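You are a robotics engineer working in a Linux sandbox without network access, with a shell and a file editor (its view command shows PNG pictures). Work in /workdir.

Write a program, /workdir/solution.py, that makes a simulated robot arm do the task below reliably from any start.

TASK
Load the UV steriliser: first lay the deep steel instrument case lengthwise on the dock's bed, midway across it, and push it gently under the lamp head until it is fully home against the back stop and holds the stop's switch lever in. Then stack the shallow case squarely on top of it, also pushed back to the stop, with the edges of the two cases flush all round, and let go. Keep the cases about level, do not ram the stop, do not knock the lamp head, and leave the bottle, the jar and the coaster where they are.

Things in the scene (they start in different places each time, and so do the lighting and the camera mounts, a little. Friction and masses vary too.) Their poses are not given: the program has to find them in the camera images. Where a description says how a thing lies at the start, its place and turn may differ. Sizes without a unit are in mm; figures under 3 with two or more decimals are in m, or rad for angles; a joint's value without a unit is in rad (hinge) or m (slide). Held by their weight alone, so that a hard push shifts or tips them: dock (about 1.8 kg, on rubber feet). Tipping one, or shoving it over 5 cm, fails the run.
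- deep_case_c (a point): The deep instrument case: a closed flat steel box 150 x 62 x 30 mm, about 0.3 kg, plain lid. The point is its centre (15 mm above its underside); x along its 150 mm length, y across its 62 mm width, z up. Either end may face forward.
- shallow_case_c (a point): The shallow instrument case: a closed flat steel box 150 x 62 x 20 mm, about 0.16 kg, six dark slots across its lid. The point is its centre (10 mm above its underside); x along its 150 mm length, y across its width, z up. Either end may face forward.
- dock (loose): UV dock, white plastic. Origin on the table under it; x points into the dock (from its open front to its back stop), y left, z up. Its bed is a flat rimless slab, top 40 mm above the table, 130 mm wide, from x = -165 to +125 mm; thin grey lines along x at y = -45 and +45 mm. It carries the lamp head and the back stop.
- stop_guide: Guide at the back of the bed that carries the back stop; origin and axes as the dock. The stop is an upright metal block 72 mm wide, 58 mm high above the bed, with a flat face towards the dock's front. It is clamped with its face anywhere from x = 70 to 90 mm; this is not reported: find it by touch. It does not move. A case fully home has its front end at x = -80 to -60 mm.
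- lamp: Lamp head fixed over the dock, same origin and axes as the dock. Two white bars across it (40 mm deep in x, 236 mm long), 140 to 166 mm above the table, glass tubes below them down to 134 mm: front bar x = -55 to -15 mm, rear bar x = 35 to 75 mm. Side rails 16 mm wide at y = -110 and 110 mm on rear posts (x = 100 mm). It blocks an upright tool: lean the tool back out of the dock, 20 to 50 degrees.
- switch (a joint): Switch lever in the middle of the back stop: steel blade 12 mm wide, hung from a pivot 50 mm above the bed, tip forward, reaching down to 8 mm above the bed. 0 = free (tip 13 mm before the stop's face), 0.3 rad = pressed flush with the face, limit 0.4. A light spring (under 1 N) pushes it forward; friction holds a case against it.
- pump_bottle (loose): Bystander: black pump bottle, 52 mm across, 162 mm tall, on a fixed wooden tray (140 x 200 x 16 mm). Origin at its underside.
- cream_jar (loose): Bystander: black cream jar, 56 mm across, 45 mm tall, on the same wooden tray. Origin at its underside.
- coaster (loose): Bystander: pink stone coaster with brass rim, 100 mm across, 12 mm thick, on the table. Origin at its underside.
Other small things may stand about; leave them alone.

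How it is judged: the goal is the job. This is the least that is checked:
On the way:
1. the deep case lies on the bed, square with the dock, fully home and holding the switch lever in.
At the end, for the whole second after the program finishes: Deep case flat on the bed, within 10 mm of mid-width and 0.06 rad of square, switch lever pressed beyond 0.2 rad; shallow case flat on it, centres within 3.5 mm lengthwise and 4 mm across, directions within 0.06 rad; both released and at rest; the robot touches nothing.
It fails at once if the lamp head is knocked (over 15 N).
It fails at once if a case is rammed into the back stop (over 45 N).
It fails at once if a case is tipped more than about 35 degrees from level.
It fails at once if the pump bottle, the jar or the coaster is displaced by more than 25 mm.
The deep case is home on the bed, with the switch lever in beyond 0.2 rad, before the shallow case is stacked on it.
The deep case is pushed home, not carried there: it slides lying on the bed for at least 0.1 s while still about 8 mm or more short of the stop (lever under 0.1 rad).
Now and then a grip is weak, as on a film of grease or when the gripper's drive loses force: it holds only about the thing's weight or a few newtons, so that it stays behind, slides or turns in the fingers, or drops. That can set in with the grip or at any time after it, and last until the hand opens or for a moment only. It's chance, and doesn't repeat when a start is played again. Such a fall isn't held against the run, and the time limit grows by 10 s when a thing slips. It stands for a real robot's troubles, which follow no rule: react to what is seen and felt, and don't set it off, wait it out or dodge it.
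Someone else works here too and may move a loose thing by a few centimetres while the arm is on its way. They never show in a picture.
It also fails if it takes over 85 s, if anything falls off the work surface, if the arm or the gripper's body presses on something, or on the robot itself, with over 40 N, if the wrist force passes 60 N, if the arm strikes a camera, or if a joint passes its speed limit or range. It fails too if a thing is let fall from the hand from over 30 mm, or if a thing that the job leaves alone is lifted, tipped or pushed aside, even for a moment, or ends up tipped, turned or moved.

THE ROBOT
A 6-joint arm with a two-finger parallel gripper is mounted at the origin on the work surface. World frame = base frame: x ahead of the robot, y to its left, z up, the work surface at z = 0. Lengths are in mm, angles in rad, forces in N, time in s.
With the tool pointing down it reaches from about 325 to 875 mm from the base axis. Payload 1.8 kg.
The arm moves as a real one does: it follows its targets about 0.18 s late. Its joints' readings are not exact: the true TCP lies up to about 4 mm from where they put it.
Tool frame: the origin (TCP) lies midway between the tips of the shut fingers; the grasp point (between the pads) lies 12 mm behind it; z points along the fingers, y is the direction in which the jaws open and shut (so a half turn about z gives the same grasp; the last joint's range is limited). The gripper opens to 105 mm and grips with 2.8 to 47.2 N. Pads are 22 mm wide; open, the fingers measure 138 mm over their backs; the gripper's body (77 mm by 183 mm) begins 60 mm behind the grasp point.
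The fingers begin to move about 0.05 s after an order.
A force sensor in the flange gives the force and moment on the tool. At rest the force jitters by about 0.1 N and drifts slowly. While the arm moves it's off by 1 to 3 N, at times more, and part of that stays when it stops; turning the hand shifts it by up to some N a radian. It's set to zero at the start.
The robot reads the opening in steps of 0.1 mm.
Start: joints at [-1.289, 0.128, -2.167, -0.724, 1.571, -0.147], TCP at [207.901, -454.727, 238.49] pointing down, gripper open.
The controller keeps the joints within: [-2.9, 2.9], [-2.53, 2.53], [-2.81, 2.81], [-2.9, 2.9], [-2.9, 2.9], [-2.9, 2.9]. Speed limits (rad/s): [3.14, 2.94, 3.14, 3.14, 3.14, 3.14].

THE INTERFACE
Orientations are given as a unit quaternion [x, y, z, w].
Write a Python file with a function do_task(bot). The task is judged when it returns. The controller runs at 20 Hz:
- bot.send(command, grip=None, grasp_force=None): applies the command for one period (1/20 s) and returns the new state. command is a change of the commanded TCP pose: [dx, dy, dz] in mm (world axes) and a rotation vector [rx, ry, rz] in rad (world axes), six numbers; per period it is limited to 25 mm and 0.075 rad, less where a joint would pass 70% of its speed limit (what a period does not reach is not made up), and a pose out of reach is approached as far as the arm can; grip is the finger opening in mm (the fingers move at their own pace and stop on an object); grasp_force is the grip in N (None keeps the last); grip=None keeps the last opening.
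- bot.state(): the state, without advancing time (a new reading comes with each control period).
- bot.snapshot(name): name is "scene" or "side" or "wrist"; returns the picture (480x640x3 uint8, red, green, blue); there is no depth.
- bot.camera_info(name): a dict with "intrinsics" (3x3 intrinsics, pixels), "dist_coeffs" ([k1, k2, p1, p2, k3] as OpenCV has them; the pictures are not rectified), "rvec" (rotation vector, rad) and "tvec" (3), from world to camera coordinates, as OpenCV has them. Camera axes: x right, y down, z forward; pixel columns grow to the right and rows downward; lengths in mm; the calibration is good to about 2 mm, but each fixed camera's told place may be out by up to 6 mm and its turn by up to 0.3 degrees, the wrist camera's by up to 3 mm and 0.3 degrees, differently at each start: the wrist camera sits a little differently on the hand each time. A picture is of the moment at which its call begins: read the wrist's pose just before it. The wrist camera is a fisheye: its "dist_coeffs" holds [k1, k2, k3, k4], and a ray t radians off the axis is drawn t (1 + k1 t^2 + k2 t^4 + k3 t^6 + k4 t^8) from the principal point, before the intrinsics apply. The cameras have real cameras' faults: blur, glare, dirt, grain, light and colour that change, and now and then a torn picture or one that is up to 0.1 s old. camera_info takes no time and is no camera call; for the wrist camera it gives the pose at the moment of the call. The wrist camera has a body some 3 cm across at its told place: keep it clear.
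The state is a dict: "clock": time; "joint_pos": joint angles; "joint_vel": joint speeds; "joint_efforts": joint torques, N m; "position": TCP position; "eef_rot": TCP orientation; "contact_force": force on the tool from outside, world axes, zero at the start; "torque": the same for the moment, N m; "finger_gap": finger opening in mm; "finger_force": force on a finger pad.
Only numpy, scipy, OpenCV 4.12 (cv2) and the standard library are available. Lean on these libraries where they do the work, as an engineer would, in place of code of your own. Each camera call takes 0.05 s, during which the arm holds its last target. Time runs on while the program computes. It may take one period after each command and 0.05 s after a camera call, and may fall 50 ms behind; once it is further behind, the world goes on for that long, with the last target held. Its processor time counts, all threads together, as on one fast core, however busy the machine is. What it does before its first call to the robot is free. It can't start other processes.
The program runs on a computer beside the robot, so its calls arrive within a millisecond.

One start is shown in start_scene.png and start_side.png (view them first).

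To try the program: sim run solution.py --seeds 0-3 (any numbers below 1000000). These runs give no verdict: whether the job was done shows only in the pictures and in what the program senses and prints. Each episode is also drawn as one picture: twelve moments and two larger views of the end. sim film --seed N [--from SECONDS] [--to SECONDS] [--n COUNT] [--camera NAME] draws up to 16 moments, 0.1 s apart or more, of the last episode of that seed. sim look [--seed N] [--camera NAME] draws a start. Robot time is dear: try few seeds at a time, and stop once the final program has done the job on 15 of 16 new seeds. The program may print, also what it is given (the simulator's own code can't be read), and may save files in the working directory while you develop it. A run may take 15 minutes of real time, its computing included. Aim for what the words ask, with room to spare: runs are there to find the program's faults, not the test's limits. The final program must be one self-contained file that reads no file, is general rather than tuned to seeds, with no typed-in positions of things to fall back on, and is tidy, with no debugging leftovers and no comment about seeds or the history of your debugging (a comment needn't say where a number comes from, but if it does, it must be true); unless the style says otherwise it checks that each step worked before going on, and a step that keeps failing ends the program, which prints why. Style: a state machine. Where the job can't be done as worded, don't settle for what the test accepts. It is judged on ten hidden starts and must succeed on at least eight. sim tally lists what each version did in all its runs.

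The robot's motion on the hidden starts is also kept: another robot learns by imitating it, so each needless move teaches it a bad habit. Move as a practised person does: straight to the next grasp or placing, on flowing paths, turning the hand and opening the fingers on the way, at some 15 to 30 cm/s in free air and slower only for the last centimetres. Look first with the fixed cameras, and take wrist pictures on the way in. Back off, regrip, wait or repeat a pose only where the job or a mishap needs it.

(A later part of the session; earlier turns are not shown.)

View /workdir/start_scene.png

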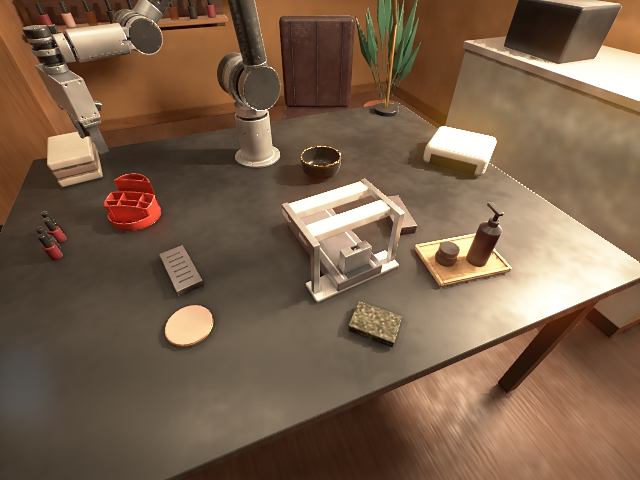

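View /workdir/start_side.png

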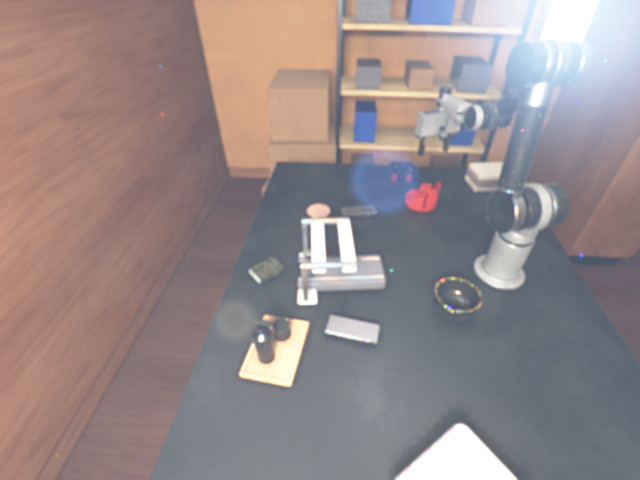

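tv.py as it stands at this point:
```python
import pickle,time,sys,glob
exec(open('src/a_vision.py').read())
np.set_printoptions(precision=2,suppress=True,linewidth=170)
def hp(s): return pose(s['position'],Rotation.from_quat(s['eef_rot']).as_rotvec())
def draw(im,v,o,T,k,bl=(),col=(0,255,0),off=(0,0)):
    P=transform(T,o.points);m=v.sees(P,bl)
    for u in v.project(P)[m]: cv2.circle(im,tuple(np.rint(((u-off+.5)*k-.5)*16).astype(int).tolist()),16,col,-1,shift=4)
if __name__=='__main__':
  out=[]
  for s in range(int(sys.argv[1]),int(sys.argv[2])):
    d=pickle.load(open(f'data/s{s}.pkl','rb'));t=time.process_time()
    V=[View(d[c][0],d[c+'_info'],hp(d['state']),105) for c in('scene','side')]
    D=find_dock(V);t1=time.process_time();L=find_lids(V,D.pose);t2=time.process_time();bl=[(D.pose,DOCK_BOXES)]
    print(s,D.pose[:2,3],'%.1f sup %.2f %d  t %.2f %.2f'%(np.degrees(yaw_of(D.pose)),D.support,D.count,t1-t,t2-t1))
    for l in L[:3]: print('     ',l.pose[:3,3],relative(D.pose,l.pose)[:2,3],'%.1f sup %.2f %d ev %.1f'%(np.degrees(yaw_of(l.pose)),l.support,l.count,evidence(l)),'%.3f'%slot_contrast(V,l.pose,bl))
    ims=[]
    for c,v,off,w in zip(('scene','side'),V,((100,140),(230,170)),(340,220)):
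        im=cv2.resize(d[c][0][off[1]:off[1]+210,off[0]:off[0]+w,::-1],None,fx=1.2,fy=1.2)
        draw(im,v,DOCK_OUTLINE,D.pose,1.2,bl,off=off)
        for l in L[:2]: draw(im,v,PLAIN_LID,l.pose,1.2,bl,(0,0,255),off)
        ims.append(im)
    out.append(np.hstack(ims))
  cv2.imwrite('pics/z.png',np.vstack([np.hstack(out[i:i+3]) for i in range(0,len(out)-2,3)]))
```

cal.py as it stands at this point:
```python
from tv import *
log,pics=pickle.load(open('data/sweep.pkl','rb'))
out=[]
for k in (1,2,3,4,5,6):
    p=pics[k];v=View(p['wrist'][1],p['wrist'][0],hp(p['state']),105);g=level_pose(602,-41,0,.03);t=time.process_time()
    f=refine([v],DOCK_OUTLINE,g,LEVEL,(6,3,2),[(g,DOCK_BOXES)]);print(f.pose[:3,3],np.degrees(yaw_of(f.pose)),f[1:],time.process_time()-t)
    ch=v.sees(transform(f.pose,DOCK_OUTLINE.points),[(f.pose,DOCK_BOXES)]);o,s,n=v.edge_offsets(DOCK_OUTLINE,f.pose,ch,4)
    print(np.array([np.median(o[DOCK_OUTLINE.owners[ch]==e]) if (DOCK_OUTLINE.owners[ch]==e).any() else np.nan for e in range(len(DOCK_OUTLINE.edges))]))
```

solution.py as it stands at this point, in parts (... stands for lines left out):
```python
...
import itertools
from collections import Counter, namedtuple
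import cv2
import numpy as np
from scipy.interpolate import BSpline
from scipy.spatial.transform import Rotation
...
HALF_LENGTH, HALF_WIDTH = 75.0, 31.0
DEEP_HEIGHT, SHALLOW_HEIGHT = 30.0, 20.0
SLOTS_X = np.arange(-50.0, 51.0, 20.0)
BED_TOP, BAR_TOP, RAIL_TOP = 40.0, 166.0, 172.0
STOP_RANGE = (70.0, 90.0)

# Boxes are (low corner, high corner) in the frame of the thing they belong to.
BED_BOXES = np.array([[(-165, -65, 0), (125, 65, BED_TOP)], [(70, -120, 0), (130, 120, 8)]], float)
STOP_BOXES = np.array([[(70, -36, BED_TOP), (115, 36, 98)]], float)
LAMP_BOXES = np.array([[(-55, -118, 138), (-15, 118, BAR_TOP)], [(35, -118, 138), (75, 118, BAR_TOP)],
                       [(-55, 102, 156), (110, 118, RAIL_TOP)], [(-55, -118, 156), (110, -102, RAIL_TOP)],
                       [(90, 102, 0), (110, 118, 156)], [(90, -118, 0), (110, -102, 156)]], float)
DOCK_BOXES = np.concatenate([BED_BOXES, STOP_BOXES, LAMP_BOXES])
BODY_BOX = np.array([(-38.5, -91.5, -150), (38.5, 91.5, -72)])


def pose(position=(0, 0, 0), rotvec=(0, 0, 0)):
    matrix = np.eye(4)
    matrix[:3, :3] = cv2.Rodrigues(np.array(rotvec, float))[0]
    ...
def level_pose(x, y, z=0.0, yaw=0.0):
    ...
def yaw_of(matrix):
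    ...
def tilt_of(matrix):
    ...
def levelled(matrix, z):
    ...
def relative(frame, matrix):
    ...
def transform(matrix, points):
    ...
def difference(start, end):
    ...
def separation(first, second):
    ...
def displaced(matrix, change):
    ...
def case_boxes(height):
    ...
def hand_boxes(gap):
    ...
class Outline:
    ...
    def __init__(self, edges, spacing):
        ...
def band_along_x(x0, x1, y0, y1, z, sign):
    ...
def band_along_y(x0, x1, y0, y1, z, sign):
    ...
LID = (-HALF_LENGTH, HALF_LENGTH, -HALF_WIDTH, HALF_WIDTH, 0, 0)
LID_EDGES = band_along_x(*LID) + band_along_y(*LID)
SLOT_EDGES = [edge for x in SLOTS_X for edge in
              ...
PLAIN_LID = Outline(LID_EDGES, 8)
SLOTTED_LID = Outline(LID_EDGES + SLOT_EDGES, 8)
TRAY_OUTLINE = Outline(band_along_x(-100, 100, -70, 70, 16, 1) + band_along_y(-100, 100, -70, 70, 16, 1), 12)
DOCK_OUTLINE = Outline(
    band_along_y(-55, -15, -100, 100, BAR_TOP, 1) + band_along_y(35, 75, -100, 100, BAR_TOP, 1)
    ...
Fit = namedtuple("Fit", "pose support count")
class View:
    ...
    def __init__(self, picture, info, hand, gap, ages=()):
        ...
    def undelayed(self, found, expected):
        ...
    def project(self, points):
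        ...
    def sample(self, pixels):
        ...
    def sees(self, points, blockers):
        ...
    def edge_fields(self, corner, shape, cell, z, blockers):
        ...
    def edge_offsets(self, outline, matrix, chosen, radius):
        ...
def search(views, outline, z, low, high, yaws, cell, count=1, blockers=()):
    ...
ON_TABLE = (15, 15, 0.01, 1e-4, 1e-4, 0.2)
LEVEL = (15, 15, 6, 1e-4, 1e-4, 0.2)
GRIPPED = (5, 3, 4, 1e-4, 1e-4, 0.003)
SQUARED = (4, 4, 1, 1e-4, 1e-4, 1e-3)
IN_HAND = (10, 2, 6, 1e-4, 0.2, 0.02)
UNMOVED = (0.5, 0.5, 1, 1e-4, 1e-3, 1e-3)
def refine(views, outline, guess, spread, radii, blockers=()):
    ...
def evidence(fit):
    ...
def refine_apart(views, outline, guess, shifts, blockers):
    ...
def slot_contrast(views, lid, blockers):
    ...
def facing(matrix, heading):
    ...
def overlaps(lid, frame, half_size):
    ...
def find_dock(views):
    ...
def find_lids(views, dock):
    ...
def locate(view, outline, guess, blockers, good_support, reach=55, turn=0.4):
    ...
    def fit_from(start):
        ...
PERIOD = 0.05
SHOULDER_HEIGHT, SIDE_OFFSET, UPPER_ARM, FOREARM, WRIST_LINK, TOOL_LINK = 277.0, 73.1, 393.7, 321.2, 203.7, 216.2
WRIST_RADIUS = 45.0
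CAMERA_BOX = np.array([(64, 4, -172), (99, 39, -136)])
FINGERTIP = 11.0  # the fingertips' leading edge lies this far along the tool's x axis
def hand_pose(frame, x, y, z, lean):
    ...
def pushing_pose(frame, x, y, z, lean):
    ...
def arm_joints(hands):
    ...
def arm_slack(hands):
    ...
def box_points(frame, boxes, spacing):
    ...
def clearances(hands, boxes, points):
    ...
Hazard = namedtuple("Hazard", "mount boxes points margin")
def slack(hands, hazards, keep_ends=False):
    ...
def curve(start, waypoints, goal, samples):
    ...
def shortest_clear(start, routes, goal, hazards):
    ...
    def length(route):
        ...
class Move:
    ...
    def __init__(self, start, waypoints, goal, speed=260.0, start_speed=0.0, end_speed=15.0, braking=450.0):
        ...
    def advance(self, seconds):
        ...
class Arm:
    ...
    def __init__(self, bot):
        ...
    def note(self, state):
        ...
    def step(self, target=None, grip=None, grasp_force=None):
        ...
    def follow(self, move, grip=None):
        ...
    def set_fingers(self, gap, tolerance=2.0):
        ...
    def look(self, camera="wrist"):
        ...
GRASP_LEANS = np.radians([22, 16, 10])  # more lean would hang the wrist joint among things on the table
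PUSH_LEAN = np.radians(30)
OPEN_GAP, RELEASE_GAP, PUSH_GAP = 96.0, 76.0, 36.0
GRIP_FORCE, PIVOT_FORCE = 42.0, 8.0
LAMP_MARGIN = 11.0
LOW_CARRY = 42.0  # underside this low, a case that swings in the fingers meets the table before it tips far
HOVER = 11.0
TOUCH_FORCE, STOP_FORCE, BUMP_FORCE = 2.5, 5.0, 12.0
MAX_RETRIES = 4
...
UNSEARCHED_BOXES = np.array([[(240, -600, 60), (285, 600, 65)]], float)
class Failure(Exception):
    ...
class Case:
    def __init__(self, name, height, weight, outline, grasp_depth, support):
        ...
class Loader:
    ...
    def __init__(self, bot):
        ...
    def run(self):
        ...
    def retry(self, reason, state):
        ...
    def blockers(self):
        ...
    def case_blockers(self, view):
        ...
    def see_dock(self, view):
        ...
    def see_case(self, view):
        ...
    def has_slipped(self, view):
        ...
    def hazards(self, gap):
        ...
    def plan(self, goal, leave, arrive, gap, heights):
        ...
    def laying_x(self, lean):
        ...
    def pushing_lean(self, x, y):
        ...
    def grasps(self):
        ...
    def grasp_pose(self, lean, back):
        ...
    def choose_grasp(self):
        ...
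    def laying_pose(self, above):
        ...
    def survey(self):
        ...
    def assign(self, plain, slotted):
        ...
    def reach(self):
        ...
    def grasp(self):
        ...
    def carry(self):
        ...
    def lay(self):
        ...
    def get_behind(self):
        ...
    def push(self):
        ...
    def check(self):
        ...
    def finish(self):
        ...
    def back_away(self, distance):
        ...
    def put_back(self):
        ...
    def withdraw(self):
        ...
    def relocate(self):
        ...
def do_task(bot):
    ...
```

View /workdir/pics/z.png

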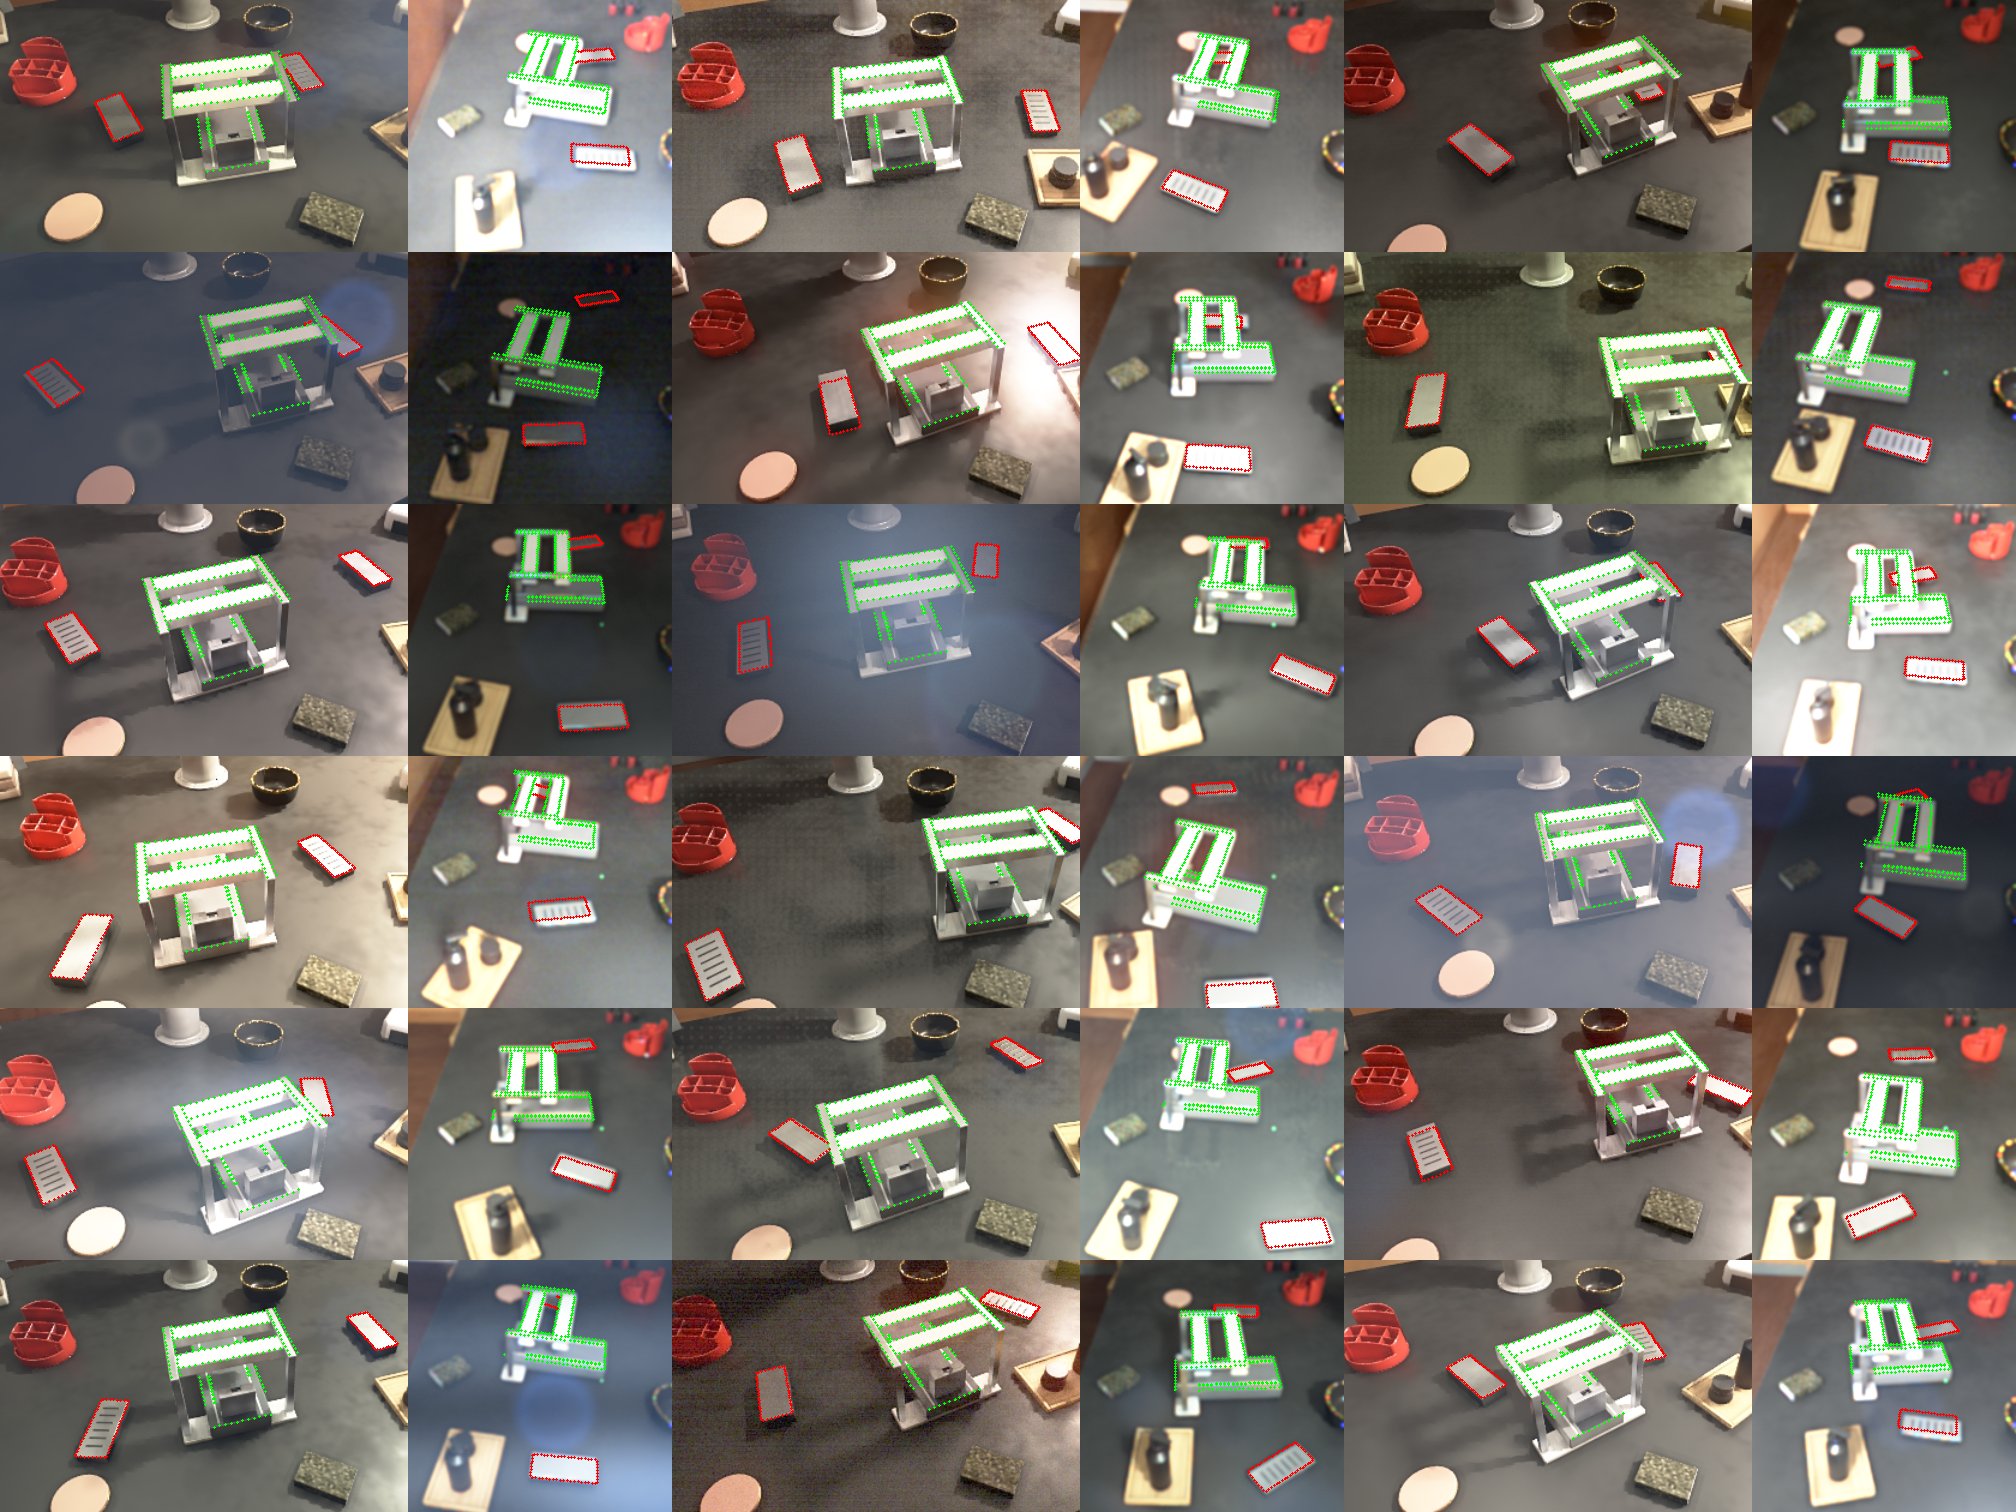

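```bash
cd /workdir; grep -c LAMP_HULL src/a_vision.py; python3 - <<'E'
s=open('src/a_vision.py').read()
if 'LAMP_HULL' not in s:
    s=s.replace("DOCK_BOXES = np.conc","LAMP_HULL = np.concatenate([[[(-55, -118, 138), (110, 118, RAIL_TOP)]], LAMP_BOXES[-2:]])\nDOCK_BOXES = np.conc")
open('src/a_vision.py','w').write(s)
E
cat src/a_vision.py src/b_motion.py src/c_task.py > solution.py
python3 - <<'E'
import pickle
from solution import *
log,_=pickle.load(open('data/sweep.pkl','rb'))
H=np.array([pose(l[0]['position'],Rotation.from_quat(l[0]['eef_rot']).as_rotvec()) for l in log])
print('ik err',np.abs(arm_joints(H)[0]-[l[0]['joint_pos'] for l in log]).max(0))
E
OMP_NUM_THREADS=1 python3 dry.py && cp pics/z.png pics/plans.png
```

View /workdir/pics/plans.png

```text
0
ik err [2.12368990e-05 2.74618531e-04 9.12176892e-05 3.11982526e-04
 9.71571660e-06 2.45365204e-05]
 0 0.48 y  262 l22 b -3 g96 [sp   9 L 867 T4.5 cpu0.03] [sp   1 L 325 T1.9 cpu0.01] y -235 l22 b 29 g96 [sp   1 L 318 T2.0 cpu0.01] [sp   1 L 256 T1.6 cpu0.01]
 1 0.46 y -171 l22 b -3 g96 [sp  10 L 498 T2.9 cpu0.01] [sp   1 L 327 T2.0 cpu0.01] y  310 l22 b 17 g96 [sp   1 L 292 T2.0 cpu0.01] [sp   1 L 232 T1.6 cpu0.01]
 2 0.45 y -304 l22 b -3 g96 [sp  10 L 462 T2.8 cpu0.02] [sp   1 L 372 T2.2 cpu0.02] y  352 l22 b  9 g96 [sp   1 L 396 T2.3 cpu0.01] [sp   1 L 353 T2.1 cpu0.01]
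 3 0.45 y  321 l22 b -3 g96 [sp   2 L 918 T4.7 cpu0.06] [sp   1 L 399 T2.3 cpu0.01] y -244 l22 b 29 g96 [sp   1 L 294 T1.9 cpu0.01] [sp   1 L 238 T1.5 cpu0.01]
 4 0.45 y  318 l22 b -3 g96 [sp   9 L 932 T4.8 cpu0.02] [sp   1 L 401 T2.3 cpu0.01] y -324 l22 b 17 g96 [sp   1 L 363 T2.2 cpu0.01] [sp   1 L 303 T1.8 cpu0.01]
 5 0.45 y  242 l22 b -3 g96 [sp   3 L 846 T4.4 cpu0.08] [sp   1 L 329 T2.0 cpu0.01] y -359 l22 b  9 g96 [sp   1 L 430 T2.5 cpu0.01] [sp   1 L 377 T2.2 cpu0.01]
 6 0.45 y -212 l22 b -3 g96 [sp  10 L 458 T3.0 cpu0.01] [sp   1 L 287 T1.8 cpu0.01] y  350 l22 b 29 g96 [sp   1 L 419 T2.4 cpu0.01] [sp   1 L 367 T2.1 cpu0.01]
 7 0.45 y -375 l22 b -3 g96 [sp  10 L 431 T2.9 cpu0.01] [sp   1 L 565 T3.1 cpu0.04] y  348 l22 b 17 g96 [sp   1 L 294 T1.9 cpu0.01] [sp   1 L 240 T1.5 cpu0.01]
 8 0.46 y  249 l22 b -3 g96 [sp   5 L 853 T4.4 cpu0.08] [sp   1 L 262 T1.6 cpu0.01] y -356 l22 b  9 g96 [sp   1 L 459 T2.6 cpu0.01] [sp   1 L 422 T2.4 cpu0.02]
 9 0.45 y -388 l22 b -3 g96 [sp  10 L 348 T2.1 cpu0.01] [sp   1 L 436 T2.5 cpu0.01] y  241 l22 b 29 g96 [sp   1 L 369 T2.3 cpu0.01] [sp   1 L 315 T2.0 cpu0.03]
10 0.47 y  229 l22 b -3 g96 [sp   4 L 844 T4.4 cpu0.07] [sp   1 L 302 T1.8 cpu0.01] y -286 l22 b 17 g96 [sp   1 L 349 T2.1 cpu0.01] [sp   1 L 288 T1.8 cpu0.01]
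11 0.47 y  169 l22 b 17 g96 [sp  -1 L 854 T4.5 cpu0.15] [sp   1 L 305 T2.0 cpu0.06] y -206 l22 b  9 g96 [sp   1 L 252 T1.9 cpu0.01] [sp   1 L 219 T1.6 cpu0.04]
12 0.45 y -307 l22 b -3 g96 [sp  10 L 377 T2.8 cpu0.01] [sp   1 L 337 T2.0 cpu0.01] y  351 l22 b 29 g96 [sp   1 L 443 T2.5 cpu0.01] [sp   1 L 386 T2.2 cpu0.01]
13 0.45 y  358 l22 b -3 g96 [sp   1 L 946 T4.8 cpu0.07] [sp   0 L 315 T1.9 cpu0.01] y -196 l22 b 17 g96 [sp   1 L 429 T2.5 cpu0.01] [sp   1 L 373 T2.2 cpu0.01]
14 0.46 y -305 l22 b 41 g96 [sp   1 L 466 T3.0 cpu0.02] [sp   0 L 330 T2.1 cpu0.09] y  390 l22 b  9 g96 [sp   1 L 564 T3.1 cpu0.01] [sp   1 L 525 T2.9 cpu0.01]
15 0.47 y  253 l22 b -3 g96 [sp   0 L 898 T4.6 cpu0.10] [sp   1 L 345 T2.0 cpu0.01] y -301 l22 b 29 g96 [sp   1 L 421 T2.4 cpu0.01] [sp   1 L 361 T2.1 cpu0.01]
16 0.46 y -204 l22 b -3 g96 [sp  10 L 443 T2.8 cpu0.02] [sp   1 L 220 T1.4 cpu0.01] y  246 l16 b 29 g96 [sp   1 L 438 T2.5 cpu0.02] [sp   1 L 377 T2.2 cpu0.01]
17 0.47 y -272 l22 b -3 g96 [sp  10 L 439 T3.0 cpu0.01] [sp   1 L 283 T1.7 cpu0.01] y  292 l22 b  9 g96 [sp   1 L 399 T2.3 cpu0.01] [sp   1 L 336 T2.0 cpu0.01]
18 0.45 y -268 l22 b -3 g96 [sp  10 L 394 T2.9 cpu0.02] [sp   1 L 265 T1.7 cpu0.01] y  185 l22 b 29 g96 [sp   1 L 331 T2.1 cpu0.01] [sp   1 L 273 T1.7 cpu0.01]
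19 0.46 y -265 l22 b  9 g96 [sp   1 L 480 T3.0 cpu0.02] [sp  -1 L 407 T2.4 cpu0.14] y  296 l22 b 17 g96 [sp   1 L 433 T2.5 cpu0.01] [sp   0 L 381 T2.2 cpu0.02]
20 0.45 y -233 l22 b -3 g96 [sp  10 L 484 T3.3 cpu0.01] [sp   1 L 317 T1.9 cpu0.01] y  186 l22 b 33 g96 [sp   1 L 241 T1.8 cpu0.01] [sp   1 L 184 T1.3 cpu0.01]
21 0.46 y  262 l22 b 13 g96 [sp   2 L 863 T4.4 cpu0.03] [sp   0 L 254 T1.7 cpu0.04] y -378 l16 b 37 g96 [sp   1 L 555 T3.0 cpu0.02] [sp   1 L 504 T2.8 cpu0.01]
22 0.46 y -192 l22 b 29 g96 [sp   2 L 496 T3.0 cpu0.02] [sp   0 L 254 T1.7 cpu0.05] y  338 l22 b 17 g96 [sp   1 L 429 T2.5 cpu0.01] [sp   0 L 379 T2.2 cpu0.03]
23 0.45 y -358 l22 b -3 g96 [sp  10 L 399 T2.6 cpu0.01] [sp   1 L 499 T2.8 cpu0.01] y  327 l22 b  9 g96 [sp   1 L 316 T2.0 cpu0.01] [sp   1 L 262 T1.6 cpu0.01]
24 0.44 y  374 l22 b -3 g96 [sp   9 L 960 T4.9 cpu0.05] [sp   1 L 462 T2.6 cpu0.01] y -353 l22 b 29 g96 [sp   1 L 391 T2.3 cpu0.01] [sp   1 L 328 T1.9 cpu0.01]
25 0.45 y  232 l22 b 17 g96 deep case: no clear path for the hand
26 0.46 y -195 l22 b -3 g96 [sp  10 L 493 T3.2 cpu0.02] [sp   1 L 212 T1.4 cpu0.01] y  206 l22 b  9 g96 [sp   1 L 316 T2.0 cpu0.01] [sp   1 L 260 T1.6 cpu0.01]
27 0.46 y -361 l22 b -3 g96 [sp   0 L 509 T2.8 cpu0.01] [sp   1 L 394 T2.3 cpu0.10] y  199 l22 b 29 g96 [sp   1 L 377 T2.2 cpu0.01] [sp   1 L 324 T1.9 cpu0.01]
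28 0.45 y  435 l22 b -3 g96 [sp   9 L1018 T5.2 cpu0.06] [sp   1 L 300 T1.8 cpu0.01] y -398 l22 b 17 g96 [sp   1 L 643 T3.4 cpu0.01] [sp   1 L 604 T3.3 cpu0.04]
29 0.45 y  215 l22 b 17 g96 [sp   4 L 933 T5.0 cpu0.06] [sp   1 L 332 T2.0 cpu0.07] y -331 l22 b  9 g96 [sp   1 L 454 T2.6 cpu0.01] [sp   1 L 396 T2.3 cpu0.04]
30 0.47 y  222 l22 b -3 g96 [sp   4 L 844 T4.4 cpu0.04] [sp   1 L 276 T1.8 cpu0.01] y -396 l22 b 29 g96 [sp   1 L 468 T2.6 cpu0.01] [sp   1 L 417 T2.4 cpu0.01]
31 0.48 y -259 l22 b -3 g96 [sp  10 L 416 T3.2 cpu0.02] [sp   1 L 210 T1.5 cpu0.01] y  359 l16 b 33 g96 [sp   1 L 552 T3.0 cpu0.02] [sp   1 L 501 T2.8 cpu0.01]
32 0.48 deep case: it lies where the hand has no room
33 0.47 y  366 l22 b -3 g96 [sp   9 L 956 T4.9 cpu0.04] [sp   1 L 414 T2.4 cpu0.01] y -315 l22 b 29 g96 [sp   0 L 427 T2.5 cpu0.06] [sp   1 L 393 T2.3 cpu0.09]
34 0.47 y -287 l22 b  1 g96 [sp  10 L 413 T2.7 cpu0.02] [sp   1 L 355 T2.1 cpu0.01] y  346 l16 b 29 g96 [sp   1 L 374 T2.2 cpu0.02] [sp   1 L 329 T2.0 cpu0.01]
35 0.46 y -225 l22 b -3 g96 [sp  10 L 416 T3.1 cpu0.01] [sp   1 L 205 T1.4 cpu0.01] y  185 l22 b  9 g96 [sp   1 L 340 T2.1 cpu0.01] [sp   1 L 282 T1.7 cpu0.01]
```

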